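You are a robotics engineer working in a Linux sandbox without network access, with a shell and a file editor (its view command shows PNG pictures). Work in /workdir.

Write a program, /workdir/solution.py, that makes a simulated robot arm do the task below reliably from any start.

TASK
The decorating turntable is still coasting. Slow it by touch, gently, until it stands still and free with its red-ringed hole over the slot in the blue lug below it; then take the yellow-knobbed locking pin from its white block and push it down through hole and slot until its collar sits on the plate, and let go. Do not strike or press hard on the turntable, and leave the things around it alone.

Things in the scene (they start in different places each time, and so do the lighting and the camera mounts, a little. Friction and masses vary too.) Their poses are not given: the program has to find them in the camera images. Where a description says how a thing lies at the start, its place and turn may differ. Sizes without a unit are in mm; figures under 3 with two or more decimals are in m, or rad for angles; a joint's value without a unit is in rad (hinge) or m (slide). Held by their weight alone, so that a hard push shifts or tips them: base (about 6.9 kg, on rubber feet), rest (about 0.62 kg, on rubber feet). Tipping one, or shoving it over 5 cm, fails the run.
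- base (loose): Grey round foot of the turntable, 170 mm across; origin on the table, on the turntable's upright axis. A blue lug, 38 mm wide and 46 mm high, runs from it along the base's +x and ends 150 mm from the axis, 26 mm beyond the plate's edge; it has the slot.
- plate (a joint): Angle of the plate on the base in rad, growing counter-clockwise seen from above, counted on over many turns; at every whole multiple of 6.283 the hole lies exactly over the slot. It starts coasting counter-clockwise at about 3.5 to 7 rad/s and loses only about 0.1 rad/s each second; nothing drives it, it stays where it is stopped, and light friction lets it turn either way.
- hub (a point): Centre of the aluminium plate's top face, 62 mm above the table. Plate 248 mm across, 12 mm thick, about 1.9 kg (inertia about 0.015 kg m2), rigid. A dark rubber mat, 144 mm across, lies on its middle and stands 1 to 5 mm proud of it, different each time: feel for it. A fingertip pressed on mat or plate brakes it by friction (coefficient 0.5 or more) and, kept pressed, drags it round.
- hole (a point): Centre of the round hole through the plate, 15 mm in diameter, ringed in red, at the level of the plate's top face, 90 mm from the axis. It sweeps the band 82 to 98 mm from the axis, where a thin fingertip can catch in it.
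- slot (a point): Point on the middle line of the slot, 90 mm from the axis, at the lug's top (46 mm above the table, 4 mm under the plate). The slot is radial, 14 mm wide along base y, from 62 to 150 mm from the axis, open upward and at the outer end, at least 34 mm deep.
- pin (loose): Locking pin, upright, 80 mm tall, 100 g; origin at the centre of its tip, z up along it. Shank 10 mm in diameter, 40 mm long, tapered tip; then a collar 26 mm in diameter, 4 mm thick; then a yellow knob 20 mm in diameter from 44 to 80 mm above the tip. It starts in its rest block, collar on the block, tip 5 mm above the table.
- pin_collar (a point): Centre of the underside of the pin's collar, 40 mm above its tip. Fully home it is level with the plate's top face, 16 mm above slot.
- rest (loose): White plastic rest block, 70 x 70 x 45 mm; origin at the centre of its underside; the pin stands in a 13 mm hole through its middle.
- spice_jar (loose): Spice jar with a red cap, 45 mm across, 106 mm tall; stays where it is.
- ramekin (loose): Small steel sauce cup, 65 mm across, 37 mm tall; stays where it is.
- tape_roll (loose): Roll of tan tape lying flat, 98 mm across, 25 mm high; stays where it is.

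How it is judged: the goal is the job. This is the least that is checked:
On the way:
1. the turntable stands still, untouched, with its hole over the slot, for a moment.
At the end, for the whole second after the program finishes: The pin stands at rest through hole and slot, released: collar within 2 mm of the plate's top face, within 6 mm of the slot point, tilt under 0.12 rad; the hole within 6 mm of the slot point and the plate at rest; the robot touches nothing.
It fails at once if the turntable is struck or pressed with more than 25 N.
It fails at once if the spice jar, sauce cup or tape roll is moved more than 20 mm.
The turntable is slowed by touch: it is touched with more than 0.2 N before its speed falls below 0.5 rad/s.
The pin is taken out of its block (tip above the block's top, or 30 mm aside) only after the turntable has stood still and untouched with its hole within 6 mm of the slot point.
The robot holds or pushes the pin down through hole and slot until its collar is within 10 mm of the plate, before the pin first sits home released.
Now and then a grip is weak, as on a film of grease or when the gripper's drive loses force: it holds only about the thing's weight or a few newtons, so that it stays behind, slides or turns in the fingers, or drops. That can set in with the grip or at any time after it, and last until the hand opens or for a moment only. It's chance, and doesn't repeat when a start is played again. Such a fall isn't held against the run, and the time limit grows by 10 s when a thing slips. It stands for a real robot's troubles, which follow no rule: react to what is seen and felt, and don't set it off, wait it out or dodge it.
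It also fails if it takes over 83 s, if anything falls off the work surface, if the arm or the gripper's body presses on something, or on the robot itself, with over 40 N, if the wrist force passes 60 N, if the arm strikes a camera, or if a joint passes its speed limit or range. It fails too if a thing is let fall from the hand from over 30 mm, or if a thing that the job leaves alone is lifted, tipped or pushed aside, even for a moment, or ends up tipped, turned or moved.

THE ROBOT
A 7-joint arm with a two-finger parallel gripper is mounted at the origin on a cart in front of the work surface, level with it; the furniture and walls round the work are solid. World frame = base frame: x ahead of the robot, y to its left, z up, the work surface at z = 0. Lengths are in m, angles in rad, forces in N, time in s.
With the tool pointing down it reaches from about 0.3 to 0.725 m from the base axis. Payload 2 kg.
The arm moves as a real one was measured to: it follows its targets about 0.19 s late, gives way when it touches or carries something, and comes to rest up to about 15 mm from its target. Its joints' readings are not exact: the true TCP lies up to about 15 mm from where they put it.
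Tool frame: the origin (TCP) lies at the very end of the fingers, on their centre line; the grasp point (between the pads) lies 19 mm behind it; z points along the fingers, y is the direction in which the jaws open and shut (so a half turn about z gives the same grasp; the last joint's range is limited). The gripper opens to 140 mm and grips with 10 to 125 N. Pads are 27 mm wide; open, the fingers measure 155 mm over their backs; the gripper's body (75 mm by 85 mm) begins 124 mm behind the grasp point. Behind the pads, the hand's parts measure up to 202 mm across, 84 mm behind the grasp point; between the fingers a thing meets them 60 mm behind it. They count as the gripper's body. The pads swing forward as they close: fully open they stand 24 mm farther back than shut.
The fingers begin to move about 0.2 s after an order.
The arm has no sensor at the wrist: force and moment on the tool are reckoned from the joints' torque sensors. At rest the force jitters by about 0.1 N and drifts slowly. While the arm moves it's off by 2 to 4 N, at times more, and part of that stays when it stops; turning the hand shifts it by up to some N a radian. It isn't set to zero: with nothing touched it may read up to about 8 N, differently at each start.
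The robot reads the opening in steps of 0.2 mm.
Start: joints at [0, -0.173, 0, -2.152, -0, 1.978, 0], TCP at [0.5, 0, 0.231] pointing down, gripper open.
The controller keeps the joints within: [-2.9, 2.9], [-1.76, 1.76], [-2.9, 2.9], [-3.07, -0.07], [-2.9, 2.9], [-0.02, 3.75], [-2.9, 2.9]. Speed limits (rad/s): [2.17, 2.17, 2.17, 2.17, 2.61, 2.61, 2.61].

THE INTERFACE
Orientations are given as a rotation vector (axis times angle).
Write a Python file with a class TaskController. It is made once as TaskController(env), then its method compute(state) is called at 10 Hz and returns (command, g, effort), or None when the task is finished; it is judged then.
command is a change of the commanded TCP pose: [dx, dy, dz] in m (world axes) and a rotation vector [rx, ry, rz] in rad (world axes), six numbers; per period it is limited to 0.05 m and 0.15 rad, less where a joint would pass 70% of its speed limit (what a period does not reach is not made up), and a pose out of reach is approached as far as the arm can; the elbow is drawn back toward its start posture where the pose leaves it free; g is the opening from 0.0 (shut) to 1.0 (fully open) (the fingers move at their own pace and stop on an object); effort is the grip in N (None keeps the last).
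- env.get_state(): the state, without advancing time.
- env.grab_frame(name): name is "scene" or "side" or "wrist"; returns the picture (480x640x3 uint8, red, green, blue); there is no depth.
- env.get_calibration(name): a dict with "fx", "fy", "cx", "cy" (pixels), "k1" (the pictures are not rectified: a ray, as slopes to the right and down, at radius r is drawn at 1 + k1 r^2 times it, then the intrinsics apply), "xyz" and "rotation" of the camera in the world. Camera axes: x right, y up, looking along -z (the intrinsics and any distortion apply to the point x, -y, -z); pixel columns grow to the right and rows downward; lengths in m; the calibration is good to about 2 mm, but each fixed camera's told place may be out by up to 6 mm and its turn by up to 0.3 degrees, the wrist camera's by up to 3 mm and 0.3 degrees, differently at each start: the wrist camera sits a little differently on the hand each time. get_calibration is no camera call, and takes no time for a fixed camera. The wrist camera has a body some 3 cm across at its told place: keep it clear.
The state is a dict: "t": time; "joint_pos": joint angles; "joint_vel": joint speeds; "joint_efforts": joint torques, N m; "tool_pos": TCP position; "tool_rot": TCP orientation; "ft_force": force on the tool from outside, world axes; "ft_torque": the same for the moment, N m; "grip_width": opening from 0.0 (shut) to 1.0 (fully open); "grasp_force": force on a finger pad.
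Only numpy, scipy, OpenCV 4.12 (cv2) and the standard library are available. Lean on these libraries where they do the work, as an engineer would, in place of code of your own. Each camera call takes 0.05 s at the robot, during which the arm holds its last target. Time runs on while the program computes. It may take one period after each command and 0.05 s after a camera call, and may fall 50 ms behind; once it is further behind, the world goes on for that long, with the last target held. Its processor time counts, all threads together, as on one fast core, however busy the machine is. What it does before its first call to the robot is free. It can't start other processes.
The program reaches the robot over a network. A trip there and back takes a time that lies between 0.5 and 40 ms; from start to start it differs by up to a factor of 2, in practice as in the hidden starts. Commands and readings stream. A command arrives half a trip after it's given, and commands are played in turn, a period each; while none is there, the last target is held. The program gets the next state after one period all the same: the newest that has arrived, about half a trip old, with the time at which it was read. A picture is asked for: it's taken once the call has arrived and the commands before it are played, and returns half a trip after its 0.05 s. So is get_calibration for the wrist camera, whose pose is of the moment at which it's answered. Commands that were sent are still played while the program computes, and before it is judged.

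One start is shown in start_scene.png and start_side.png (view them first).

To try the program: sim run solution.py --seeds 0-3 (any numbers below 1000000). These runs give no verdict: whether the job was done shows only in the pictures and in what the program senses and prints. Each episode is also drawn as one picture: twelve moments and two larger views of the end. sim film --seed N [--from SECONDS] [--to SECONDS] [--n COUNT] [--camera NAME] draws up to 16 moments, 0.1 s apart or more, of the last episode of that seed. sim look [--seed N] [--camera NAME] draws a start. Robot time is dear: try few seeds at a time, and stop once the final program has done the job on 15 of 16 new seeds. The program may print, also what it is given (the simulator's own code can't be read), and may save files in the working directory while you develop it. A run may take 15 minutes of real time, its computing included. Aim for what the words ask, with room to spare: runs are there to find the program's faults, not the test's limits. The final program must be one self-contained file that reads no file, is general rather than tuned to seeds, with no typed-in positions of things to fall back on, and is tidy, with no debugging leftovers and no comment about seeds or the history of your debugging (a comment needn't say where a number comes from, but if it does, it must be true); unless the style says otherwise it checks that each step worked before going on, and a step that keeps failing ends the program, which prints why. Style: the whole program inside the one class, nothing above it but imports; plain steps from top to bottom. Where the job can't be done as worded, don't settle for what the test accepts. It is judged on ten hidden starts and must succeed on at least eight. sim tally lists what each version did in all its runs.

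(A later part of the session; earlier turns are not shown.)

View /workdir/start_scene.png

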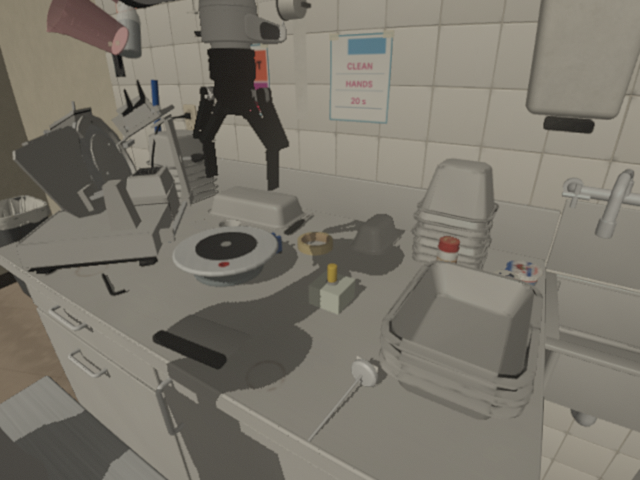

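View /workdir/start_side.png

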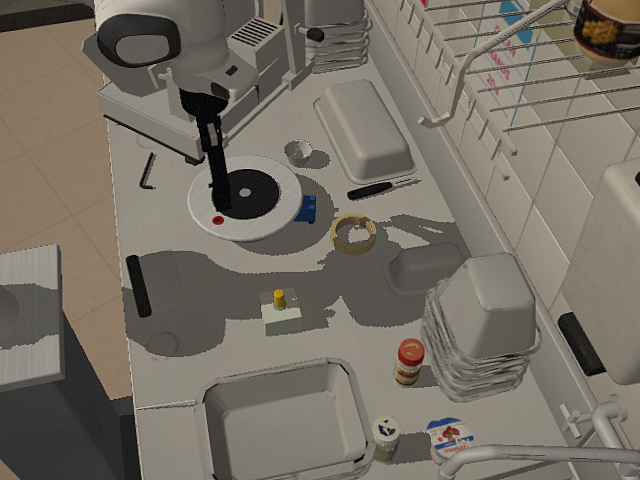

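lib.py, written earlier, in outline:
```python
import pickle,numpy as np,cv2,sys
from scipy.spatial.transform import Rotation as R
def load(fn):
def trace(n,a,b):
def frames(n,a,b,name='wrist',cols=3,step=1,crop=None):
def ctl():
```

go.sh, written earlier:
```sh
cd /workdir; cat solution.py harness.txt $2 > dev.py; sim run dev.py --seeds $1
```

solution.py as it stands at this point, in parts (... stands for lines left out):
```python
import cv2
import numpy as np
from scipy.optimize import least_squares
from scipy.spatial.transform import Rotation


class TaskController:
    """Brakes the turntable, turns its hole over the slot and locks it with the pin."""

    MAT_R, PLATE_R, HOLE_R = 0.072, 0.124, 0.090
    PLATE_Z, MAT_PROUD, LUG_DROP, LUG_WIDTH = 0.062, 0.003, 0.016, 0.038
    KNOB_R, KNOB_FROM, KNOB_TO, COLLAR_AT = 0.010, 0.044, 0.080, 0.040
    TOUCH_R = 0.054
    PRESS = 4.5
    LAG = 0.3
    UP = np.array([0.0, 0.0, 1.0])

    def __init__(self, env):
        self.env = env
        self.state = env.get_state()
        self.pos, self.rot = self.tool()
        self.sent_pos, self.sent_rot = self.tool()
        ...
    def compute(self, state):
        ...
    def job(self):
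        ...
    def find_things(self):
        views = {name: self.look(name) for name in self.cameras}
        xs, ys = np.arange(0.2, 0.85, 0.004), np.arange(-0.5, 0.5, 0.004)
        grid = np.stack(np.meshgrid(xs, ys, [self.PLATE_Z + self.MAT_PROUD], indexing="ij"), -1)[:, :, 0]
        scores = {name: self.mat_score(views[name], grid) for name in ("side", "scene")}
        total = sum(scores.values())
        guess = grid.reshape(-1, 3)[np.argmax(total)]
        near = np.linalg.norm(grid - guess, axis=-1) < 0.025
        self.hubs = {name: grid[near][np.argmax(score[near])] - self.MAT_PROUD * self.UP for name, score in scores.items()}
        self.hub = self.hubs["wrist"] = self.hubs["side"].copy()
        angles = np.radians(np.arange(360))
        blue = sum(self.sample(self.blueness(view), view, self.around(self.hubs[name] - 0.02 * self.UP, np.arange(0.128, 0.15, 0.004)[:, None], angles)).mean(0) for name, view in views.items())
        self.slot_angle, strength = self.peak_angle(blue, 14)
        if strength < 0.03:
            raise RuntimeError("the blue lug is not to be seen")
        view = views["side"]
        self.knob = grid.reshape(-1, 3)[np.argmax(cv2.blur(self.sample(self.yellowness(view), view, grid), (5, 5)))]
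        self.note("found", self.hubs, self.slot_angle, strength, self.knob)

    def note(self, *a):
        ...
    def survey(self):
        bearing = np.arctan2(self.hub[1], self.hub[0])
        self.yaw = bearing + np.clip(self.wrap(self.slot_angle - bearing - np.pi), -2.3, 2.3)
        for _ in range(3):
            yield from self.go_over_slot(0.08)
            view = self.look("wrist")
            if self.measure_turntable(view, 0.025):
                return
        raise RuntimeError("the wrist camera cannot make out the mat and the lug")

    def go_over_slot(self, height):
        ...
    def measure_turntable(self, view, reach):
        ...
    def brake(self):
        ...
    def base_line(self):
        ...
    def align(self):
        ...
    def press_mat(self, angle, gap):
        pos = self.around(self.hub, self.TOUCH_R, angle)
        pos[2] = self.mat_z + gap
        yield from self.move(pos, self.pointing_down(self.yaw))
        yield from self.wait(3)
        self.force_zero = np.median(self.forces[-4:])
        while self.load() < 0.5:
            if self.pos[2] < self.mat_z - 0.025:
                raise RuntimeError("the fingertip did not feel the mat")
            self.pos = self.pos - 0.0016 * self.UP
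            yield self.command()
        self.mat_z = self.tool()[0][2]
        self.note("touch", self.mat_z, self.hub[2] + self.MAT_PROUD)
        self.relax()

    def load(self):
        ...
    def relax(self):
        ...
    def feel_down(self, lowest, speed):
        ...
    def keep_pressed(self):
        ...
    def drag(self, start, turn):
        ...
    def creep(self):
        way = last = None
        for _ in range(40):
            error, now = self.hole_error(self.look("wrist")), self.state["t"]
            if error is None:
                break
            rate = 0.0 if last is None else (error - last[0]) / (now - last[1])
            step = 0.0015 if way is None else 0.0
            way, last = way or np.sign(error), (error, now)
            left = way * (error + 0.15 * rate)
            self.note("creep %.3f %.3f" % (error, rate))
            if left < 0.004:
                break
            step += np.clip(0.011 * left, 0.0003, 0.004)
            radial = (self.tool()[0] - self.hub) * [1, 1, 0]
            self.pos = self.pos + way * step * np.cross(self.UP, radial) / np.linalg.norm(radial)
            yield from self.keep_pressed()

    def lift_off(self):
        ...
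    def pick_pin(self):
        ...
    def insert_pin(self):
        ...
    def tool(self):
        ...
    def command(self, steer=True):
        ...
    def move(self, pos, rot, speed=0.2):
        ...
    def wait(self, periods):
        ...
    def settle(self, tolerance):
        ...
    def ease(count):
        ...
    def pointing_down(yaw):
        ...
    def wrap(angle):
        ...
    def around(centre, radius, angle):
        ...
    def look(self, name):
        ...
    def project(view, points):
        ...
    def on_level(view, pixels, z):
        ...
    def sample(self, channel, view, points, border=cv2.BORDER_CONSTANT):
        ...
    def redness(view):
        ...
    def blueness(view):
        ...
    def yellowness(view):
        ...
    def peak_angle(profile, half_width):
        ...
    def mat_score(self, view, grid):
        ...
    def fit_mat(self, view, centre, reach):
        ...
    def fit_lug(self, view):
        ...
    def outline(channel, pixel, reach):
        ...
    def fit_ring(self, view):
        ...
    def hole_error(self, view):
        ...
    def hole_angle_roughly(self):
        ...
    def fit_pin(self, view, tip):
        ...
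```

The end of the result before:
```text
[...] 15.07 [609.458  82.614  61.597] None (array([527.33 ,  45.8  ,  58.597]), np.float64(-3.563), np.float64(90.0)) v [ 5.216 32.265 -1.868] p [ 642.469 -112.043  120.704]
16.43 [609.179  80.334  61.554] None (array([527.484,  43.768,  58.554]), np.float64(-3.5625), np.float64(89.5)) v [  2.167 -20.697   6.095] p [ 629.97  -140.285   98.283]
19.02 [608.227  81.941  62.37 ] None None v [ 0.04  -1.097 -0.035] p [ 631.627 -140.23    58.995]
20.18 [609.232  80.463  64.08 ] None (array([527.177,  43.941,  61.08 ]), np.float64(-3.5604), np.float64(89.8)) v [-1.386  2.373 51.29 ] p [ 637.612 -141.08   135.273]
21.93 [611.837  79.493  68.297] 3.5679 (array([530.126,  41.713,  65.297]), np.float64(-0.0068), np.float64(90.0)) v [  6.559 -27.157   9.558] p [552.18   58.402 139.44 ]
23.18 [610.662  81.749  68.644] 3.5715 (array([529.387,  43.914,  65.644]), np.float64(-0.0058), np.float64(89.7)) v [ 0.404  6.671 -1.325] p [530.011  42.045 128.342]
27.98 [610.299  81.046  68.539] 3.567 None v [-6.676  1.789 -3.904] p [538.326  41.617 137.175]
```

```bash
cd /workdir; python3 - <<'E'
from lib import *
c=ctl(); out=[]
for i in range(1,19):
    im=cv2.imread(f'pics/look_{i}.png'); v={'image':im[...,::-1].astype(np.float32)}
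    y=cv2.blur(c.yellowness(v),(3,3)); n,l,st,ce=cv2.connectedComponentsWithStats((y>.05).astype(np.uint8))
    print(i,[(tuple(int(a) for a in ce[k]),int(st[k,4]),round(float(y[l==k].max())+.3,2)) for k in range(1,n) if st[k,4]>25])
E
```

```text
1 [((177, 345), 626, 0.63)]
2 [((596, 7), 333, 0.51), ((357, 225), 251, 0.38), ((302, 291), 220, 0.78), ((402, 356), 32, 0.4)]
3 [((341, 252), 134, 0.51)]
4 [((463, 274), 281, 0.56), ((336, 426), 865, 0.38)]
5 [((620, 4), 408, 0.49), ((591, 20), 345, 0.5), ((231, 182), 186, 0.78), ((354, 220), 751, 0.42), ((379, 350), 37, 0.41), ((381, 385), 50, 0.4)]
6 [((216, 244), 144, 0.59)]
7 [((229, 359), 588, 0.65), ((334, 428), 335, 0.36)]
8 [((599, 10), 1234, 0.5), ((575, 35), 418, 0.5), ((355, 235), 325, 0.39), ((299, 281), 202, 0.75), ((367, 357), 32, 0.4)]
9 [((319, 244), 158, 0.6)]
10 []
11 [((618, 8), 826, 0.5), ((586, 22), 38, 0.48), ((598, 31), 309, 0.51), ((244, 188), 179, 0.75), ((353, 238), 306, 0.38), ((389, 365), 29, 0.39)]
12 [((231, 236), 112, 0.59)]
13 [((174, 325), 201, 0.58)]
14 [((611, 13), 1346, 0.51), ((590, 38), 232, 0.47), ((575, 38), 32, 0.46), ((281, 300), 187, 0.65)]
15 [((336, 262), 137, 0.5)]
16 [((442, 285), 90, 0.61)]
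17 [((616, 6), 662, 0.52), ((587, 18), 55, 0.44), ((594, 26), 94, 0.42), ((573, 25), 33, 0.47), ((244, 198), 170, 0.77), ((342, 243), 467, 0.39), ((364, 231), 78, 0.39), ((378, 342), 37, 0.4)]
18 [((224, 252), 115, 0.61)]
```

```bash
cd /workdir; cat > solution.py <<'E'
import cv2
import numpy as np
from scipy.optimize import least_squares
from scipy.spatial.transform import Rotation


class TaskController:
    """Brakes the turntable, turns its hole over the slot and locks it with the pin.

    The steps are generators that yield one command per period; job() lists them.
    Places are kept in the frame of the joint readings, as the wrist camera sees
    them, so that most of the readings' error cancels. The fixed cameras only
    say roughly where to look. The hand's attitude is (yaw, pitch): at yaw 0 the
    wrist camera is on the robot's side, and a positive pitch tips the fingers
    toward the camera's side. A pin pose is (centre of the knob, axis tip to knob).
    """

    UP = np.array([0.0, 0.0, 1.0])
    MAT_R, PLATE_R, HOLE_R = 0.072, 0.124, 0.090
    PLATE_Z, MAT_PROUD = 0.062, 0.003
    LUG_DROP, LUG_WIDTH = 0.016, 0.038
    KNOB_R, KNOB_HALF, COLLAR_R = 0.010, 0.018, 0.013
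    KNOB_TO_TIP, SHANK = 0.062, 0.040
    TOUCH_R = 0.054     # the fingertip stays on the mat, clear of the hole's band
    PRESS = 4.5         # N on the mat
    ALIGNED = 0.02      # rad, 1.8 mm at the hole
    YAW_RANGE = 2.3     # about the arm's bearing, within the last joint's range

    def __init__(self, env):
        self.env = env
        self.state = env.get_state()
        self.pos, self.rot = self.sent_pos, self.sent_rot = self.tool()
        self.start, self.attitude = self.pos, np.zeros(2)
        self.trim = np.zeros(3)
        self.goals, self.forces = [], []
        self.opening, self.effort = 1.0, 40.0
        self.held = self.block = None
        self.cameras = {name: env.get_calibration(name) for name in ("side", "scene", "wrist")}
        wrist = self.cameras["wrist"]
        self.mount_pos = self.rot.inv().apply(wrist["xyz"] - self.pos)
        self.mount_rot = self.rot.inv() * Rotation.from_rotvec(wrist["rotation"])
        self.steps = self.job()

    def compute(self, state):
        self.state = state
        self.forces.append(state["ft_force"][2])
        try:
            return next(self.steps, None)
        except RuntimeError as reason:
            self.say(f"giving up: {reason}")
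            return None

    def say(self, text):
        print(f"{self.state['t']:5.1f} s  {text}")

    def note(self, *a):
        print("   %.1f" % self.state["t"], *a)

    # The job

    def job(self):
        self.spot_turntable()
        yield from self.survey()
        yield from self.brake()
        yield from self.align()
        for _ in range(6):
            centre, axis = yield from self.locate_pin()
            if axis[2] < 0.6 and not self.ready_on_block(centre, axis):
                yield from self.lay_on_block(centre, axis)
                yield from self.align()
            elif (yield from self.grasp(centre, axis)) and (yield from self.lift()) and (yield from self.insert()):
                self.say("the pin is home and released")
                return
        raise RuntimeError("the pin could not be put home")

    # The turntable

    def spot_turntable(self):
        """Finds the mat and the lug roughly, from the start pose."""
        views = {name: self.look(name) for name in self.cameras}
        grid = self.table_grid(self.PLATE_Z + self.MAT_PROUD)
        scores = {name: self.mat_score(views[name], grid) for name in ("side", "scene")}
        total = sum(scores.values())
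        if total.max() < 0.6:
            raise RuntimeError("the turntable is not to be seen")
        near = np.linalg.norm(grid - grid.reshape(-1, 3)[total.argmax()], axis=-1) < 0.025
        self.hubs = {name: grid[near][score[near].argmax()] - self.MAT_PROUD * self.UP
                     for name, score in scores.items()}
        self.hub = self.hubs["side"]
        band = self.around(-0.02 * self.UP, np.arange(0.128, 0.15, 0.004)[:, None], np.radians(np.arange(360)))
        blue = sum(self.sample(self.blueness(view), view, self.hubs.get(name, self.hub) + band).mean(0)
                   for name, view in views.items())
        self.slot_angle, strength = self.peak_angle(blue, 14)
        self.note("found", total.max(), self.hubs, self.slot_angle, strength)
        if strength < 0.03:
            raise RuntimeError("the blue lug is not to be seen")

    def survey(self):
        """Turns the camera's side of the hand to the lug and measures hub and slot."""
        self.yaw = self.reachable_yaw(self.slot_angle + np.pi, self.hub)
        for _ in range(3):
            yield from self.go_over_slot(0.08)
            if self.measure_turntable(self.look("wrist"), 0.025):
                self.mat_z, self.mat_felt = self.hub[2] + self.MAT_PROUD, False
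                return
        raise RuntimeError("the wrist camera cannot make out the mat and the lug")

    def brake(self):
        """Presses on the mat until the plate stands, then drags the hole roughly to the slot."""
        start = self.base_line()
        yield from self.press_mat(start, 0.016)
        hole = None
        for _ in range(16):
            yield from self.keep_pressed(2)
            last, hole = hole, self.hole_angle_roughly()
            if None not in (last, hole) and abs(self.wrap(hole - last)) < 0.03:
                break
        yield from self.drag(start, 1.0 if hole is None else self.wrap(self.slot_angle - hole))
        yield from self.lift_off()

    def align(self):
        """Corrects the plate until it is seen standing free with the hole over the slot."""
        for _ in range(7):
            yield from self.go_over_slot(0.05)
            view = self.look("wrist")
            if not self.measure_turntable(view, 0.012):
                continue
            before = self.hole_error(view)
            yield from self.wait(5)
            error = self.hole_error(self.look("wrist"))
            self.note("align", before, error)
            if None in (before, error) or abs(error) > 0.7 or abs(error - before) > 0.25:
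                yield from self.brake()
            elif abs(error) > self.ALIGNED or abs(error - before) > 0.004:
                yield from self.press_mat(self.base_line() - error, 0.010)
                yield from self.creep()
                yield from self.lift_off()
            else:
                self.misalignment = error
                self.say(f"the plate stands free, hole {abs(error) * self.HOLE_R * 1000:.1f} mm from the slot")
                return
        raise RuntimeError("the hole could not be brought to rest over the slot")

    def go_over_slot(self, height):
        pos = self.slot() - self.hand(self.yaw, 0).apply(self.mount_pos)
        yield from self.move(np.r_[pos[:2], self.hub[2] + height], (self.yaw, 0))
        yield from self.come_to_rest()

    def slot(self):
        """Where the hole belongs, at the level of the plate's top."""
        return self.around(self.hub, self.HOLE_R, self.slot_angle)

    def base_line(self):
        """Angle on the mat in line with the arm: there its sway on lifting does not turn the plate."""
        bearing = np.arctan2(self.hub[1], self.hub[0])
        return bearing if np.cos(bearing - self.slot_angle) > 0 else bearing + np.pi

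    def press_mat(self, angle, gap):
        self.opening = 0.0
        spot = self.around(self.hub, self.TOUCH_R, angle)
        yield from self.move(np.r_[spot[:2], self.mat_z + gap], (self.yaw, 0))
        yield from self.wait(3, steer=True)
        for _ in range(10):
            if self.state["grip_width"] > 0.01:
                yield self.command(steer=True)
        self.zero_force()
        while self.fingertip_load() < 0.5:
            if self.pos[2] < self.mat_z - 0.025:
                raise RuntimeError("the fingertip did not feel the mat")
            self.pos = self.pos - 0.0016 * self.UP
            yield self.command(steer=True)
        felt = self.tool()[0][2]
        self.note("touch", felt, self.mat_z)
        if not self.mat_felt:
            # The mat's felt height against its seen one corrects the camera's place along the fingers.
            shift = np.clip(felt - self.mat_z, -0.004, 0.004)
            self.mount_pos, self.hub = self.mount_pos - [0, 0, shift], self.hub + shift * self.UP
        self.mat_z, self.mat_felt = felt, True
        self.relax()

    def keep_pressed(self, periods=1):
        for _ in range(periods):
            excess = self.fingertip_load() - self.PRESS
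            self.pos = self.pos + np.clip(0.0003 * excess, -0.0012, 0.002) * self.UP
            yield self.command()

    def drag(self, start, turn):
        for share in self.ease(0.3 + 1.0 * abs(turn)):
            self.pos = np.r_[self.around(self.hub, self.TOUCH_R, start + share * turn)[:2], self.pos[2]]
            yield from self.keep_pressed()
        yield from self.keep_pressed(3)

    def creep(self):
        """Drags one way only, ever slower, until the wrist camera sees the hole arrive."""
        way = last = None
        for _ in range(45):
            error, now = self.hole_error(self.look("wrist")), self.state["t"]
            if error is None:
                return
            if way is None:
                way, rate, slack = np.sign(error), 0.0, 0.0015
            else:
                rate, slack = (error - last[0]) / (now - last[1]), 0.0
            last, left = (error, now), way * (error + 0.2 * rate)
            self.note("creep %.3f %.3f" % (error, rate))
            if left < 0.004:
                return
            tangent = self.unit(np.cross(self.UP, self.tool()[0] - self.hub))
            self.pos = self.pos + way * (slack + np.clip(0.010 * left, 0.0003, 0.004)) * tangent
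            yield from self.keep_pressed()

    def lift_off(self):
        self.relax()
        yield from self.keep_pressed(4)
        for _ in range(3):
            self.pos = self.pos + 0.011 * self.UP
            yield self.command()
        yield from self.wait(2)

    # The pin

    def locate_pin(self):
        """Finds the pin, standing or lying, from two wrist views."""
        self.opening = 0.6
        for attempt in range(4):
            guess = self.spot_knob()
            if guess is None or attempt == 2:
                self.opening = 1.0
                yield from self.move(self.start, (0, 0))
                yield from self.come_to_rest()
                continue
            views, yaw = [], self.reachable_yaw(self.attitude[0] + np.pi, guess, turn=np.pi)
            for offset in (0.075, 0.0):
                above = np.r_[guess[:2], self.hub[2] + 0.075] + self.hand(yaw, 0).apply([offset, 0, 0])
                yield from self.move(above, (yaw, 0))
                yield from self.come_to_rest()
                view = self.look_at_knob(guess)
                if view is None:
                    break
                views.append(view)
                guess = self.on_level(view, view["knob"].mean(0), guess[2])[0]
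            pin = self.find_pin_pose(views) if len(views) == 2 else None
            if pin is not None:
                self.pin_views = views
                return pin
        raise RuntimeError("the pin is not to be found")

    def grasp(self, centre, axis):
        """Takes the knob; the hand takes half of the pin's tilt, the other half is left for the hole."""
        tilt = np.arccos(axis[2])
        if tilt < 0.25:
            attitude, axis, depth = (self.yaw, 0), self.UP, 0.011
        else:
            yaw = self.reachable_yaw(np.arctan2(axis[1], axis[0]), centre, turn=np.pi)
            attitude, depth = (yaw, tilt / 2 * np.sign(self.hand(yaw, 0).apply([1, 0, 0]) @ axis)), 0.004
        fingers = self.hand(*attitude).apply(self.UP)
        self.opening = 0.4
        yield from self.move(centre - depth * axis - 0.045 * fingers, attitude)
        yield from self.come_to_rest()
        view = self.look_at_knob(centre)
        if view is None:
            return False
        centre, axis, _ = self.fit_pin([view], centre, axis, [0.01, 0.01, 0.001, 0.005, 0.005])
        if self.block is None:
            self.block = centre - (self.KNOB_TO_TIP - self.SHANK) * self.UP
        yield from self.reach(centre - depth * axis, attitude)
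        return (yield from self.close_on_pin(centre, axis))

    def reach(self, pos, attitude):
        """Approaches the knob slowly and stops short if the fingers meet something."""
        self.zero_force()
        for command in self.move(pos, attitude, speed=0.04, steer=True):
            if self.fingertip_load() > 2.0:
                self.pos, self.trim = self.tool()[0] + 0.002 * self.UP, np.zeros(3)
                break
            yield command
        yield from self.settle(0.0015)

    def close_on_pin(self, centre, axis):
        self.opening = 0.0
        yield from self.wait(7)
        view = self.look_at_knob(centre)
        self.note("closed", self.state["grip_width"], self.state["grasp_force"])
        if view is None or not self.gripping() or self.state["grasp_force"] < 0.4 * self.effort:
            self.say("no firm grip on the knob")
            yield from self.let_go()
            return False
        pos, rot = self.tool()
        axis = rot.apply(self.unit(rot.inv().apply(axis) * [1, 0, 1]))
        centre, axis, _ = self.fit_pin([view], centre, axis, [0.01, 0.01, 0.001, 0.002, 0.002])
        self.held, self.held_outline = (rot.inv().apply(centre - pos), rot.inv().apply(axis)), view["knob"]
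        self.note("held", self.held)
        return True

    def lift(self):
        """Raises the pin clear; one that slides on the way is set back and taken anew."""
        low, attitude, grip = self.pos, self.attitude, self.held
        height = max(self.hub[2] + 0.025 - self.tip()[2], 0.05)
        for command in self.move(low + height * self.UP, attitude, speed=0.07, steer=True):
            yield command
            if not self.watch_pin() or np.linalg.norm(self.held[0] - grip[0]) > 0.004:
                self.say("the pin slips in the fingers")
                if self.gripping():
                    yield from self.lower(low[2] + np.linalg.norm(self.held[0] - grip[0]), steer_to=0.0)
                yield from self.let_go()
                return False
        return True

    def insert(self):
        """Carries the pin over, pushes it home and lets go. False if it has to be taken anew."""
        for nudge in (0.0, 0.0, 0.003, -0.003):
            hole = yield from self.sight_hole()
            if hole is None:
                break
            attitude = self.upright()
            hole = hole + self.hand(attitude[0], 0).apply([nudge, 0, 0])
            yield from self.move(self.tcp_for(hole + 0.009 * self.UP, attitude), attitude, speed=0.05, steer=True)
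            yield from self.settle(0.001)
            if not self.watch_pin():
                break
            if np.linalg.norm((self.tip() - hole)[:2]) > 0.003:
                continue
            free = yield from self.lower(self.tcp_for(hole - 0.012 * self.UP, attitude)[2])
            if free:
                # With its tip in the hole the pin leads the plate over what is left of the way.
                rest = self.slot() - self.around(self.hub, self.HOLE_R, self.slot_angle - self.misalignment)
                if np.linalg.norm(rest) > 0.0025:
                    yield from self.move(self.pos + rest + 0.003 * self.UP, attitude, speed=0.01, steer=True)
                    yield from self.settle(0.001)
                else:
                    self.pos = self.pos + rest
                yield from self.lower(self.tcp_for(hole - 0.07 * self.UP, attitude)[2], steer_to=self.pos[2] - 0.016)
            if not self.watch_pin():
                break
            gap = self.tip()[2] + self.SHANK - hole[2]
            self.note("gap", gap)
            if gap < 0.008:
                yield from self.let_go()
                return self.pin_is_home()
            self.say(f"the pin is stopped {gap * 1000:.0f} mm short")
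            yield from self.move(self.pos + (0.065 - gap) * self.UP, attitude, speed=0.06)
        if self.gripping():
            yield from self.stand_in_block()
            yield from self.align()
        else:
            self.say("the pin was lost")
            yield from self.let_go()
        return False

    def sight_hole(self):
        """Holds the pin upright just beside the hole and measures the hole past it."""
        attitude, views = self.upright(), []
        aslant = abs(attitude[1]) > 0.3
        for back, up in ((0.07, 0.06), (0.0, 0.025)) if aslant else ((0.022, 0.025),):
            tip = self.slot() + up * self.UP + self.hand(attitude[0], 0).apply([back, 0, 0])
            yield from self.move(self.tcp_for(tip, attitude), attitude, speed=0.15)
            yield from self.come_to_rest()
            if not self.watch_pin():
                return None
            views.append(self.look("wrist"))
        if not aslant:
            self.measure_turntable(views[0], 0.008)
        rings = [self.fit_ring(view) for view in views]
        self.note("rings", rings, self.slot())
        if any(ring is None for ring in rings):
            return None
        if aslant:
            return self.meeting_point([view["xyz"] for view in views], rings)
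        self.misalignment = self.hole_error(views[0])
        return rings[0] if abs(self.misalignment) < 0.25 else None

    def lower(self, lowest, steer_to=-np.inf):
        """Lowers the held pin; False if it comes to bear on something first."""
        self.zero_force()
        last = self.tool()[0][2]
        while self.pos[2] > lowest and self.gripping():
            self.pos = self.pos - 0.002 * self.UP
            yield self.command(steer=self.pos[2] > steer_to)
            force, height = min(self.forces[-2:]) - self.force_zero, self.tool()[0][2]
            if force > 10.0 or (force > 5.5 and last - height < 0.0004):
                self.note("bears", force)
                return False
            last = height
        return self.gripping()

    def let_go(self):
        self.held = None
        self.relax()
        self.pos = self.tool()[0]
        self.opening = 0.4
        yield from self.wait(6)
        yield from self.move(self.pos + 0.07 * self.UP, self.attitude)
        yield from self.come_to_rest()

    def pin_is_home(self):
        home = self.slot() + (self.KNOB_TO_TIP - self.SHANK) * self.UP
        view = self.look_at_knob(home)
        if view is None:
            return False
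        centre, _, misfit = self.fit_pin([view], home, self.UP, [0.02, 0.02, 0.003, 0.03, 0.03])
        self.note("home", centre - home, misfit)
        return misfit < 1.5 and np.linalg.norm(centre - home) < 0.012

    def stand_in_block(self):
        self.say("putting the pin back in its block")
        attitude = self.upright()
        yield from self.move(self.tcp_for(np.r_[self.block[:2], self.hub[2] + 0.025], attitude), attitude)
        yield from self.move(self.tcp_for(self.block + 0.01 * self.UP, attitude), attitude, speed=0.05, steer=True)
        yield from self.settle(0.001)
        yield from self.lower(self.pos[2] - 0.07)
        yield from self.let_go()

    def lay_on_block(self, centre, axis):
        """Moves a fallen pin on to its block, knob to the turntable, where the hand has room to take it aslant."""
        self.say("the pin has fallen over; laying it on its block")
        if self.block is None:
            raise RuntimeError("the pin is not in its block")
        heading = np.arctan2(axis[1], axis[0])
        yaw = self.reachable_yaw(heading, centre, turn=np.pi)
        self.opening = 0.3
        yield from self.move(np.r_[centre[:2], self.hub[2] + 0.06], (yaw, 0))
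        yield from self.move(centre + 0.03 * self.UP, (yaw, 0), speed=0.1)
        yield from self.come_to_rest()
        view = self.look_at_knob(centre)
        if view is None:
            return
        centre, axis, _ = self.fit_pin([view], centre, axis, [0.01, 0.01, 0.001, 0.02, 0.02])
        yield from self.reach(centre + 0.003 * axis - 0.007 * self.UP, (yaw, 0))
        if not (yield from self.close_on_pin(centre, axis)):
            return
        yield from self.move(np.r_[self.pos[:2], self.hub[2] + 0.035], (yaw, 0), speed=0.1)
        way = self.hub - self.block
        attitude = (self.reachable_yaw(yaw + np.arctan2(way[1], way[0]) - heading, self.block, turn=2 * np.pi), 0)
        collar = self.hand(*attitude).apply(self.held[0] - (self.KNOB_HALF + 0.002) * self.held[1])
        place = self.block + self.COLLAR_R * self.UP - collar
        yield from self.move(np.r_[place[:2], self.pos[2]], attitude)
        yield from self.move(place + 0.012 * self.UP, attitude, speed=0.06, steer=True)
        yield from self.settle(0.0015)
        yield from self.lower(place[2] - 0.025)
        yield from self.let_go()

    def ready_on_block(self, centre, axis):
        return (self.block is not None and np.linalg.norm(centre - self.block) < 0.05
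                and centre[2] > self.block[2] and axis @ self.unit(self.hub - self.block) > 0.8)

    def gripping(self):
        return 0.08 < self.state["grip_width"] < 0.2

    def watch_pin(self):
        """Follows the pin's sliding and turning between the pads. False once it is gone."""
        if not self.gripping():
            return False
        pos, rot = self.tool()
        centre, axis = pos + rot.apply(self.held[0]), rot.apply(self.held[1])
        view = self.look_at_knob(centre, reach=60)
        if view is None:
            return False
        if abs(self.extent(view["knob"]) - self.extent(self.held_outline)).max() > 1.5:
            pos, rot = view["tool"]
            centre, axis, misfit = self.fit_pin([view], pos + rot.apply(self.held[0]), rot.apply(self.held[1]),
                                                [0.0003, 0.0003, 0.02, 0.5, 0.002], jaws=rot.apply([0, 1, 0]))
            self.held, self.held_outline = (rot.inv().apply(centre - pos), rot.inv().apply(axis)), view["knob"]
            self.note("moved in hand", self.held, misfit)
        return True

    def tip_in_hand(self):
        return self.held[0] - self.KNOB_TO_TIP * self.held[1]

    def tip(self):
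        pos, rot = self.tool()
        return pos + rot.apply(self.tip_in_hand())

    def tcp_for(self, tip, attitude):
        return tip - self.hand(*attitude).apply(self.tip_in_hand())

    def upright(self):
        """The attitude in which the held pin hangs straight down."""
        pitch = -np.arctan2(self.held[1][0], -self.held[1][2])
        return (self.attitude[0] if abs(pitch) > 0.3 else self.yaw), pitch

    # Motion

    def tool(self):
        return np.array(self.state["tool_pos"]), Rotation.from_rotvec(self.state["tool_rot"])

    def command(self, steer=False):
        """One period toward the goal pose; steering trims out the joints' friction at the TCP or the pin's tip."""
        pos, rot = self.tool()
        self.goals.append((self.pos, self.rot))
        push = np.zeros(3)
        if steer:
            due_pos, due_rot = self.goals[-4:][0]  # the arm is three periods behind
            point = np.zeros(3) if self.held is None else self.tip_in_hand()
            miss = np.clip(due_pos + due_rot.apply(point) - pos - rot.apply(point), -0.004, 0.004)
            sideways = self.unit(np.cross(self.UP, pos))  # the arm swings most freely this way
            swing = (miss @ sideways) * sideways
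            self.trim = np.clip(self.trim + 0.28 * (miss - swing) + 0.16 * swing, -0.02, 0.02)
            push = 0.6 * (miss - swing) + 0.15 * swing
        target = self.pos + self.trim + push
        step = np.r_[target - self.sent_pos, (self.rot * self.sent_rot.inv()).as_rotvec()]
        self.sent_pos, self.sent_rot = target, self.rot
        return step, self.opening, self.effort

    def move(self, pos, attitude, speed=0.2, steer=False):
        first_pos, first_attitude, first_trim = self.pos, self.attitude, self.trim
        way, turn = pos - first_pos, np.array(attitude) - first_attitude
        for share in self.ease(0.2 + max(np.linalg.norm(way) / speed, *abs(turn) / [0.95, 0.5])):
            self.pos, self.attitude = first_pos + share * way, first_attitude + share * turn
            self.rot = self.hand(*self.attitude)
            if not steer:
                self.trim = (1 - share) * first_trim
            yield self.command(steer)

    def wait(self, periods, steer=False):
        for _ in range(periods):
            yield self.command(steer)

    def come_to_rest(self):
        yield from self.wait(4)
        for _ in range(8):
            last = self.tool()[0]
            yield self.command()
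            if np.linalg.norm(self.tool()[0] - last) < 0.0004:
                return

    def settle(self, tolerance):
        point = np.zeros(3) if self.held is None else self.tip_in_hand()
        yield from self.wait(2, steer=True)
        good = 0
        for _ in range(16):
            yield self.command(steer=True)
            pos, rot = self.tool()
            miss = self.pos + self.rot.apply(point) - pos - rot.apply(point)
            good = good + 1 if np.linalg.norm(miss * [1, 1, 0.5]) < tolerance else 0
            if good == 2:
                return

    def relax(self):
        """Moves the goal to where the hand is, so that only the downward push remains."""
        pos, self.rot = self.tool()
        self.pos, self.trim = np.r_[pos[:2], self.sent_pos[2]], np.zeros(3)

    def zero_force(self):
        self.force_zero = np.median(self.forces[-5:])

    def fingertip_load(self):
        """Read from the two pads; the noisier joint-torque estimate backs them up."""
        return max(2 * self.state["grasp_force"], self.forces[-1] - self.force_zero - 6.0)

    def reachable_yaw(self, yaw, place, turn=2 * np.pi):
        """The yaw, give or take whole turns of the given size, that the last joint can make at a place."""
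        bearing = np.arctan2(place[1], place[0])
        offset = (yaw - bearing + turn / 2) % turn - turn / 2
        return bearing + np.clip(offset, -self.YAW_RANGE, self.YAW_RANGE)

    @staticmethod
    def hand(yaw, pitch):
        return Rotation.from_euler("xyz", [np.pi, pitch, yaw])

    @staticmethod
    def ease(seconds):
        share = np.linspace(0, 1, int(np.ceil(10 * seconds)) + 1)[1:]
        return share * share * (3 - 2 * share)

    # Geometry

    @staticmethod
    def wrap(angle):
        return (angle + np.pi) % (2 * np.pi) - np.pi

    @staticmethod
    def unit(vector):
        return vector / np.linalg.norm(vector)

    @staticmethod
    def around(centre, radius, angle):
        x, y = radius * np.cos(angle), radius * np.sin(angle)
        return centre + np.stack([x, y, np.zeros_like(x)], -1)

    @staticmethod
    def table_grid(z):
        """Points 4 mm apart over the part of the table that the arm reaches."""
        x, y = np.mgrid[0.2:0.85:0.004, -0.5:0.5:0.004]
        return np.stack([x, y, np.full_like(x, z)], -1)

    def meeting_point(self, eyes, points):
        """The point nearest to the sight lines from the eyes through the points."""
        ways = [self.unit(point - eye) for eye, point in zip(eyes, points)]
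        across = [np.eye(3) - np.outer(way, way) for way in ways]
        return np.linalg.solve(sum(across), sum(a @ eye for a, eye in zip(across, eyes)))

    def extent(self, pixels):
        """How far the pixels reach in each of 24 directions."""
        return (pixels @ self.around(0, 1.0, np.radians(np.arange(0, 360, 15)))[:, :2].T).max(0)

    # Cameras

    def look(self, name):
        view = dict(self.cameras[name])
        view["turn"] = Rotation.from_rotvec(view["rotation"]).as_matrix()
        if name == "wrist":
            self.state = self.env.get_state()
            pos, rot = view["tool"] = self.tool()
            view["xyz"], view["turn"] = pos + rot.apply(self.mount_pos), (rot * self.mount_rot).as_matrix()
        view["image"] = self.env.grab_frame(name).astype(np.float32)
        return view

    @staticmethod
    def project(view, points):
        local = (points - view["xyz"]) @ view["turn"]
        slopes = local[..., :2] * [1, -1] / np.maximum(-local[..., 2:], 1e-3)
        squared = np.minimum((slopes ** 2).sum(-1, keepdims=True), 2.0)
        return slopes * (1 + view["k1"] * squared) * [view["fx"], view["fy"]] + [view["cx"], view["cy"]]

    @staticmethod
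    def on_level(view, pixels, z):
        """The points at height z that the pixels show."""
        matrix = np.array([[view["fx"], 0, view["cx"]], [0, view["fy"], view["cy"]], [0, 0, 1]])
        pixels = np.array(pixels, float).reshape(-1, 1, 2)
        slopes = cv2.undistortPoints(pixels, matrix, np.array([view["k1"], 0, 0, 0]))[:, 0]
        rays = np.c_[slopes * [1, -1], -np.ones(len(slopes))] @ view["turn"].T
        return view["xyz"] + rays * ((z - view["xyz"][2]) / rays[:, 2:])

    def sample(self, channel, view, points, border=cv2.BORDER_CONSTANT):
        pixels = self.project(view, points).astype(np.float32)
        return cv2.remap(channel, pixels, None, cv2.INTER_LINEAR, borderMode=border)

    @staticmethod
    def redness(view):
        r, g, b = cv2.split(view["image"])
        return np.maximum((r - np.maximum(g, b)) / (r + 20) - 0.2, 0)

    @staticmethod
    def blueness(view):
        r, _, b = cv2.split(view["image"])
        return np.maximum((b - r) / (b + 20) - 0.2, 0)

    @staticmethod
    def yellowness(view):
        r, g, b = cv2.split(view["image"])
        return np.maximum((np.minimum(r, 1.25 * g) - b - 3 * np.maximum(r - 1.5 * g, 0)) / (r + 20) - 0.3, 0)

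    @staticmethod
    def outline(channel, pixel, reach):
        """Outline of the most strongly coloured patch near a pixel, or None."""
        low = np.maximum(np.round(pixel).astype(int) - reach, 0)
        high = np.maximum(np.round(pixel).astype(int) + reach, 0)
        crop = channel[low[1]:high[1], low[0]:high[0]]
        if crop.size == 0:
            return None
        _, peak, _, where = cv2.minMaxLoc(cv2.blur(crop, (3, 3)))
        if peak < 0.15:
            return None
        mask = (cv2.resize(crop, None, fx=3, fy=3) > 0.3 * peak).astype(np.uint8)
        contours, _ = cv2.findContours(mask, cv2.RETR_EXTERNAL, cv2.CHAIN_APPROX_NONE)
        contour = max(contours, key=lambda c: cv2.pointPolygonTest(c, (3 * where[0] + 1, 3 * where[1] + 1), True))
        return (contour[:, 0] - 1) / 3 + low if len(contour) > 100 else None

    @staticmethod
    def peak_angle(profile, half_width):
        """Middle and strength of the peak in a profile of 360 degrees."""
        offsets = np.arange(-half_width, half_width + 1)
        means = profile[(np.arange(360)[:, None] + offsets) % 360].mean(1)
        window = profile[(means.argmax() + 2 * offsets) % 360]
        return np.radians(means.argmax() + 2 * (window @ offsets) / (window.sum() + 1e-9)), means.max()

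    # Seeing the turntable

    def mat_score(self, view, grid):
        """How much each grid point looks like the middle of a dark mat on a light plate."""
        level = np.log(self.sample(view["image"].mean(2), view, grid, cv2.BORDER_REPLICATE) + 10)
        radius = np.hypot(*np.mgrid[-31:32, -31:32]) * (grid[1, 0, 0] - grid[0, 0, 0])
        mat = (radius > 0.015) & (radius < self.MAT_R)
        plate = (radius > self.MAT_R) & (radius < self.PLATE_R - 0.01)
        return cv2.filter2D(level, -1, plate / plate.sum() - mat / mat.sum())

    def measure_turntable(self, view, doubt):
        """Updates the hub and the slot's angle from a wrist view over the lug."""
        mat = self.fit_mat(view, self.hub + self.MAT_PROUD * self.UP, doubt)
        if mat is None:
            self.note("no mat")
            return False
        self.hub = mat - self.MAT_PROUD * self.UP
        angle = self.fit_lug(view)
        self.note("turntable", self.hub, angle)
        if angle is not None:
            self.slot_angle = angle
        return angle is not None

    def fit_mat(self, view, centre, doubt):
        """Centre of the mat's top, from its dark-to-light edge and its known size."""
        grey, eye, step = view["image"].mean(2), view["xyz"], 0.00025
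        angles = np.radians(np.arange(0, 360, 2))
        for span in (doubt, 0.004, 0.003):
            radii = self.MAT_R + np.arange(-span - 0.003, span + 0.003, step)
            profiles = self.sample(grey, view, self.around(centre, radii, angles[:, None]))
            rise = np.log(profiles[:, 24:] + 10) - np.log(profiles[:, :-24] + 10)
            slope = np.diff(cv2.blur(profiles, (5, 1)), axis=1)[:, 11:-12]
            first = (slope * (rise > 0.6)).argmax(1)
            parts = np.take_along_axis(profiles, first[:, None] + np.arange(25), 1)
            dark, light = parts[:, :4].mean(1), parts[:, -4:].mean(1)
            good = (dark > 2) & (light > 1.8 * dark + 10)
            if good.sum() < 45:
                return None
            darkness = ((light[good, None] - parts[good]) / (light - dark)[good, None]).clip(0, 1).sum(1)
            rays = self.around(centre, radii[first[good]] + (darkness - 0.5) * step, angles[good]) - eye
            fit = least_squares(
                lambda c: np.linalg.norm(eye + rays * (c[2] - eye[2]) / rays[:, 2:] - c, axis=1) - self.MAT_R,
                centre, loss="cauchy", f_scale=span / 10, x_scale=0.01)
            centre = fit.x
        return centre if (abs(fit.fun) < 0.0007).sum() >= 45 else None

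    def fit_lug(self, view):
        """The slot's angle: midway between the outer edges of the lug's top."""
        radii, across = np.arange(0.133, 0.145, 0.001)[:, None], np.arange(-0.06, 0.06, 0.00025)
        angle, blue = self.slot_angle, self.blueness(view)
        for _ in range(2):
            line = self.around(self.hub - self.LUG_DROP * self.UP, radii, angle)
            profile = self.sample(blue, view, line + self.around(0, across, angle + np.pi / 2)).mean(0)
            found = across[profile > max(0.4 * profile.max(), 0.08)]
            if len(found) < 2:
                return None
            angle += np.arctan2((found[0] + found[-1]) / 2, radii.mean())
        self.note("lug width", np.ptp(found))
        return angle if abs(np.ptp(found) - self.LUG_WIDTH) < 0.004 else None

    def fit_ring(self, view):
        """Centre of the red ring if it is near the slot and mostly in sight."""
        outline = self.outline(self.redness(view), self.project(view, self.slot()), 120)
        if outline is None:
            return None
        rim = 1000 * self.on_level(view, outline, self.hub[2])[:, :2]
        centre, radius = cv2.minEnclosingCircle(rim.astype(np.float32))
        fit = least_squares(lambda c: np.linalg.norm(rim - c[:2], axis=1) - c[2], [*centre, radius],
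                            loss="cauchy", f_scale=0.3)
        hole = np.r_[fit.x[:2] / 1000, self.hub[2]]
        is_ring = 10 < fit.x[2] < 14 and (abs(fit.fun) < 0.6).mean() > 0.4
        return hole if is_ring and abs(np.linalg.norm(hole - self.hub) - self.HOLE_R) < 0.012 else None

    def hole_error(self, view):
        """The turn that the plate still needs, or None."""
        hole = self.fit_ring(view)
        if hole is None:
            return None
        x, y, _ = hole - self.hub
        return self.wrap(self.slot_angle - np.arctan2(y, x))

    def hole_angle_roughly(self):
        """The hole's angle from the first camera that sees it, or None."""
        band = self.around(0, np.arange(0.078, 0.103, 0.002)[:, None], np.radians(np.arange(360)))
        for name in self.cameras:
            view = self.look(name)
            red = self.sample(self.redness(view), view, self.hubs.get(name, self.hub) + band)
            angle, strength = self.peak_angle(red.mean(0), 8)
            if strength > 0.04:
                return angle
        return None

    # Seeing the pin

    def spot_knob(self):
        """The place on or over the table that the cameras agree is yellowest, or None."""
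        grids = np.array([self.table_grid(z) for z in (0.012, 0.04, 0.065, 0.085)])
        score = 0
        for name in self.cameras:
            view = self.look(name)
            yellow = np.maximum(self.yellowness(view) - 0.12, 0)
            score = score + np.sqrt(np.maximum([cv2.blur(self.sample(yellow, view, g), (7, 7)) for g in grids], 0))
        self.note("knob", score.max(), grids.reshape(-1, 3)[score.argmax()])
        return grids.reshape(-1, 3)[score.argmax()] if score.max() > 0.2 else None

    def look_at_knob(self, centre, reach=100):
        """A wrist view with the knob's outline, or None."""
        view = self.look("wrist")
        view["knob"] = self.outline(self.yellowness(view), self.project(view, centre), reach)
        return None if view["knob"] is None else view

    def fit_pin(self, views, centre, axis, doubt, jaws=None):
        """Fits the knob's outline. The doubt is in x, y, z and in two tilts, the first about the jaws' line."""
        first = self.unit(np.cross(axis, [1.0, 0.1, 0.3])) if jaws is None else jaws
        tilts = np.array([first, np.cross(axis, first)])
        circle = self.around(0, self.KNOB_R, np.radians(np.arange(0, 360, 10)))[:, :2] @ tilts
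        knob = np.r_[circle + self.KNOB_HALF * axis, circle - self.KNOB_HALF * axis]
        seen = [self.extent(view["knob"]) + 0.8 for view in views]  # the colour fades just inside the edge

        def misfit(change):
            points = centre + change[:3] + Rotation.from_rotvec(change[3:] @ tilts).apply(knob)
            pixels = [self.extent(self.project(view, points)) - s for view, s in zip(views, seen)]
            return np.concatenate(pixels + [change / doubt])

        fit = least_squares(misfit, np.zeros(5), x_scale=[0.01, 0.01, 0.01, 0.5, 0.5], loss="soft_l1", max_nfev=25)
        axis = Rotation.from_rotvec(fit.x[3:] @ tilts).apply(axis)
        return centre + fit.x[:3], axis, np.sqrt(np.mean(fit.fun[:-5] ** 2))

    def find_pin_pose(self, views):
        """The pin's pose from two views, with nothing assumed, or None."""
        centre = self.meeting_point([view["xyz"] for view in views],
                                    [self.on_level(view, view["knob"].mean(0), 0.0)[0] for view in views])
        starts = [self.UP, *self.around(0, 1.0, np.radians([0, 60, 120]))]
        centre, axis, misfit = min((self.fit_pin(views, centre, start, [0.02, 0.02, 0.02, 3, 3]) for start in starts),
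                                   key=lambda fit: fit[2])
        if abs(axis[2]) > 0.5:
            axis = axis * np.sign(axis[2])
        else:
            axis = max(axis, -axis, key=lambda way: sum(self.shank_contrast(view, centre, way) for view in views))
        self.note("pose", centre, axis, misfit, "table", self.hub[2] - self.PLATE_Z)
        return (centre, axis) if misfit < 2.0 else None

    def shank_contrast(self, view, centre, axis):
        """How clearly the picture has edges where this pose puts the sides of the shank."""
        across = self.unit(np.cross(axis, centre - view["xyz"]))
        along = np.arange(self.KNOB_HALF + 0.007, self.KNOB_TO_TIP - 0.008, 0.001)[:, None, None]
        points = centre - along * axis + np.arange(-0.007, 0.0071, 0.001)[:, None] * across
        profile = np.median(np.log(self.sample(view["image"], view, points, cv2.BORDER_REPLICATE) + 10), axis=0)
        return abs(np.diff(profile, axis=0)).sum()
E
python3 - <<'E'
from lib import *
import time
c=ctl()
for v in views(671290,'wrist')[1:]:
    t=time.time(); m=c.fit_mat(v,v['hub']+[0,0,.003],.025); print('%.1f'%v['state']['t'],None if m is None else m*1000,round(time.time()-t,3))
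E
sed -i 's/self.F.append(dict(v, name=name,/self.F.append(dict({k: x for k, x in v.items() if k != "tool"}, name=name,/' harness.txt
bash go.sh 1-2
```

```text
1.6 [613.3  80.6  68.6] 0.027
6.3 [610.7  84.1  66.4] 0.015
7.8 [611.4  82.3  65. ] 0.014
8.2 [612.   81.9  67.8] 0.013
10.0 [610.3  84.4  70.5] 0.015
10.1 [610.4  84.3  70.2] 0.017
10.3 [610.4  84.1  70.2] 0.016
10.4 [610.3  84.1  70.3] 0.019
10.6 [609.8  84.2  71.6] 0.013
10.7 [610.   84.   70.9] 0.015
10.9 [610.1  84.   70.5] 0.018
11.0 [610.2  84.   70.3] 0.019
11.5 [610.2  84.2  69.9] 0.017
12.0 [611.4  83.6  71.5] 0.016
13.0 [611.4  81.7  65.9] 0.013
13.4 [612.1  82.   68. ] 0.014
15.1 [609.4  82.6  61.6] 0.014
16.4 [609.1  80.3  61.6] 0.013
18.2 None 0.008
19.0 [608.2  81.8  62.5] 0.013
20.2 [609.2  80.4  64.1] 0.014
21.9 [611.8  79.5  68.2] 0.014
23.2 [610.6  81.7  68.7] 0.014
26.3 None 0.017
28.0 [610.3  81.1  68.5] 0.015
seed 1: stopped at 25.77 s: the program stopped with an error, or used up its computing time (25.77 s)
  peaks (forces smoothed over 0.04 s; joint_speed as a share of its limit): {'wrist_N': 10.18, 'joint_speed': 0.19}
  printed:
    Traceback (most recent call last):
      File "/workdir/dev.py", line 830, in look
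        with open(self.fn + 'f', 'ab' if len(self.F) > 1 else 'wb') as f: pickle.dump(self.F[-1], f)
                                                                          ~~~~~~~~~~~^^^^^^^^^^^^^^^
    OSError: [Errno 27] File too large
    
    During handling of the above exception, another exception occurred:
    
    Traceback (most recent call last):
      File "/workdir/dev.py", line 833, in compute
        out = Base.compute(self, state)
      File "/workdir/dev.py", line 48, in compute
        return next(self.steps, None)
      File "/workdir/dev.py", line 65, in job
        yield from self.align()
      File "/workdir/dev.py", line 125, in align
        view = self.look("wrist")
      File "/workdir/dev.py", line 830, in look
        with open(self.fn + 'f', 'ab' if len(self.F) > 1 else 'wb') as f: pickle.dump(self.F[-1], f)
             ~~~~^^^^^^^^^^^^^^^^^^^^^^^^^^^^^^^^^^^^^^^^^^^^^^^^^^
    OSError: [Errno 27] File too large
    /workdir/d/r671290.pkl
       0.1 found 2.6798768 {'side': array([ 0.532, -0.136,  0.062]), 'scene': array([ 0.528, -0.132,  0.062])} 2.616605219132083 0.50153345
       1.8 lug width 0.03550000000000003
       1.8 turntable [ 0.5336 -0.1448  0.0623] 2.502482322161315
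       3.8 touch 0.06582290469542194 0.0653079374168111
       8.7 lug width 0.03600000000000003
       8.7 turntable [ 0.5338 -0.1433  0.0625] 2.505189896772359
       9.3 align 0.05800464159128982 0.05808574753297702
       11.0 touch 0.06548872095280134 0.06582290469542194
       11.0 creep 0.076 0.000
       11.2 creep 0.068 -0.049
       11.3 creep 0.061 -0.049
       11.5 creep 0.056 -0.031
       11.6 creep 0.052 -0.030
       11.8 creep 0.045 -0.043
       11.9 creep 0.039 -0.044
       12.1 creep 0.033 -0.036
       12.2 creep 0.030 -0.021
       12.4 creep 0.027 -0.018
       12.5 creep 0.023 -0.028
       12.7 creep 0.018 -0.034
       12.8 creep 0.011 -0.040
       14.9 lug width 0.03600000000000003
       14.9 turntable [ 0.5338 -0.1433  0.0625] 2.50518989677236
       15.4 align -0.02264203662102604 -0.022787476645283355
       17.2 touch 0.06548341490742943 0.06548872095280134
       17.2 creep -0.005 0.000
       17.3 creep -0.019 -0.091
       17.5 creep -0.014 0.028
       17.6 creep -0.012 0.012
       17.8 creep -0.012 0.000
       17.9 creep -0.011 0.010
       18.1 creep -0.008 0.017
       18.2 creep -0.006 0.015
       20.3 lug width 0.03600000000000003
       20.3 turntable [ 0.5338 -0.1433  0.0624] 2.505189896772361
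       20.9 align -0.023583985130632534 -0.02343103882920783
       22.6 touch 0.06548459723618047 0.06548341490742943
       22.6 creep -0.006 0.000
       22.8 creep -0.019 -0.089
       22.9 creep -0.015 0.026
       23.1 creep -0.013 0.012
       23.2 creep -0.013 0.001
       23.4 creep -0.012 0.009
       23.5 creep -0.009 0.018
       23.7 creep -0.007 0.014
seed 2: stopped at 22.09 s: the program stopped with an error, or used up its computing time (22.09 s)
  peaks (forces smoothed over 0.04 s; joint_speed as a share of its limit): {'wrist_N': 8.49, 'joint_speed': 0.28}
  printed:
    Traceback (most recent call last):
      File "/workdir/dev.py", line 833, in compute
        out = Base.compute(self, state)
      File "/workdir/dev.py", line 48, in compute
        return next(self.steps, None)
      File "/workdir/dev.py", line 71, in job
        elif (yield from self.grasp(centre, axis)) and (yield from self.lift()) and (yield from self.insert()):
                                                        ^^^^^^^^^^^^^^^^^^^^^^
      File "/workdir/dev.py", line 301, in lift
        if not self.watch_pin() or np.linalg.norm(self.held[0] - grip[0]) > 0.004:
               ~~~~~~~~~~~~~~^^
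      File "/workdir/dev.py", line 455, in watch_pin
        view = self.look_at_knob(centre, reach=60)
      File "/workdir/dev.py", line 774, in look_at_knob
        view = self.look("wrist")
      File "/workdir/dev.py", line 830, in look
        with open(self.fn + 'f', 'ab' if len(self.F) > 1 else 'wb') as f: pickle.dump(self.F[-1], f)
                                                                          ~~~~~~~~~~~^^^^^^^^^^^^^^^
    OSError: [Errno 27] File too large
    /workdir/d/r671290.pkl
       0.1 found 2.7428284 {'side': array([0.624, 0.16 , 0.062]), 'scene': array([0.612, 0.152, 0.062])} 4.039703106881898 0.48543435
       2.1 lug width 0.037750000000000034
       2.1 turntable [0.6284 0.1453 0.0602] 3.9820025303777924
       4.2 touch 0.0656630857265256 0.06315934250188807
       8.8 lug width 0.038000000000000034
       8.8 turntable [0.628  0.1468 0.0628] 3.985612622997793
       9.4 align 0.19962539279588043 0.1996609893613659
       11.2 touch 0.06554877866132514 0.0656630857265256
       11.2 creep 0.207 0.000
       11.4 creep 0.217 0.065
       11.5 creep 0.207 -0.064
       11.7 creep 0.191 -0.110
       11.8 creep 0.176 -0.092
       12.0 creep 0.155 -0.142
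       12.1 creep 0.122 -0.220
       12.3 creep 0.077 -0.303
       12.4 creep 0.026 -0.334
       14.5 lug width 0.038000000000000034
       14.5 turntable [0.628  0.1468 0.0629] 3.985612622997794
       15.0 align -0.018706026505524775 -0.01873471540622873
     15.0 s  the plate stands free, hole 1.7 mm from the slot
       15.2 knob 0.97132856 [ 0.644 -0.08   0.085]
       18.4 pose [ 0.6478 -0.0884  0.0689] [-0.0108  0.0012  0.9999] 0.3169897813051926 table 0.0009001330342007646
       21.9 closed 0.12763571428571427 39.68430424458347
       21.9 held (array([ 0.0012, -0.0004, -0.0117]), array([-0.0112, -0.0002, -0.9999]))
seed 1 drawn, picture: /workdir/pics/film_5_1.png
seed 2 drawn, picture: /workdir/pics/film_5_2.png
2 run
```

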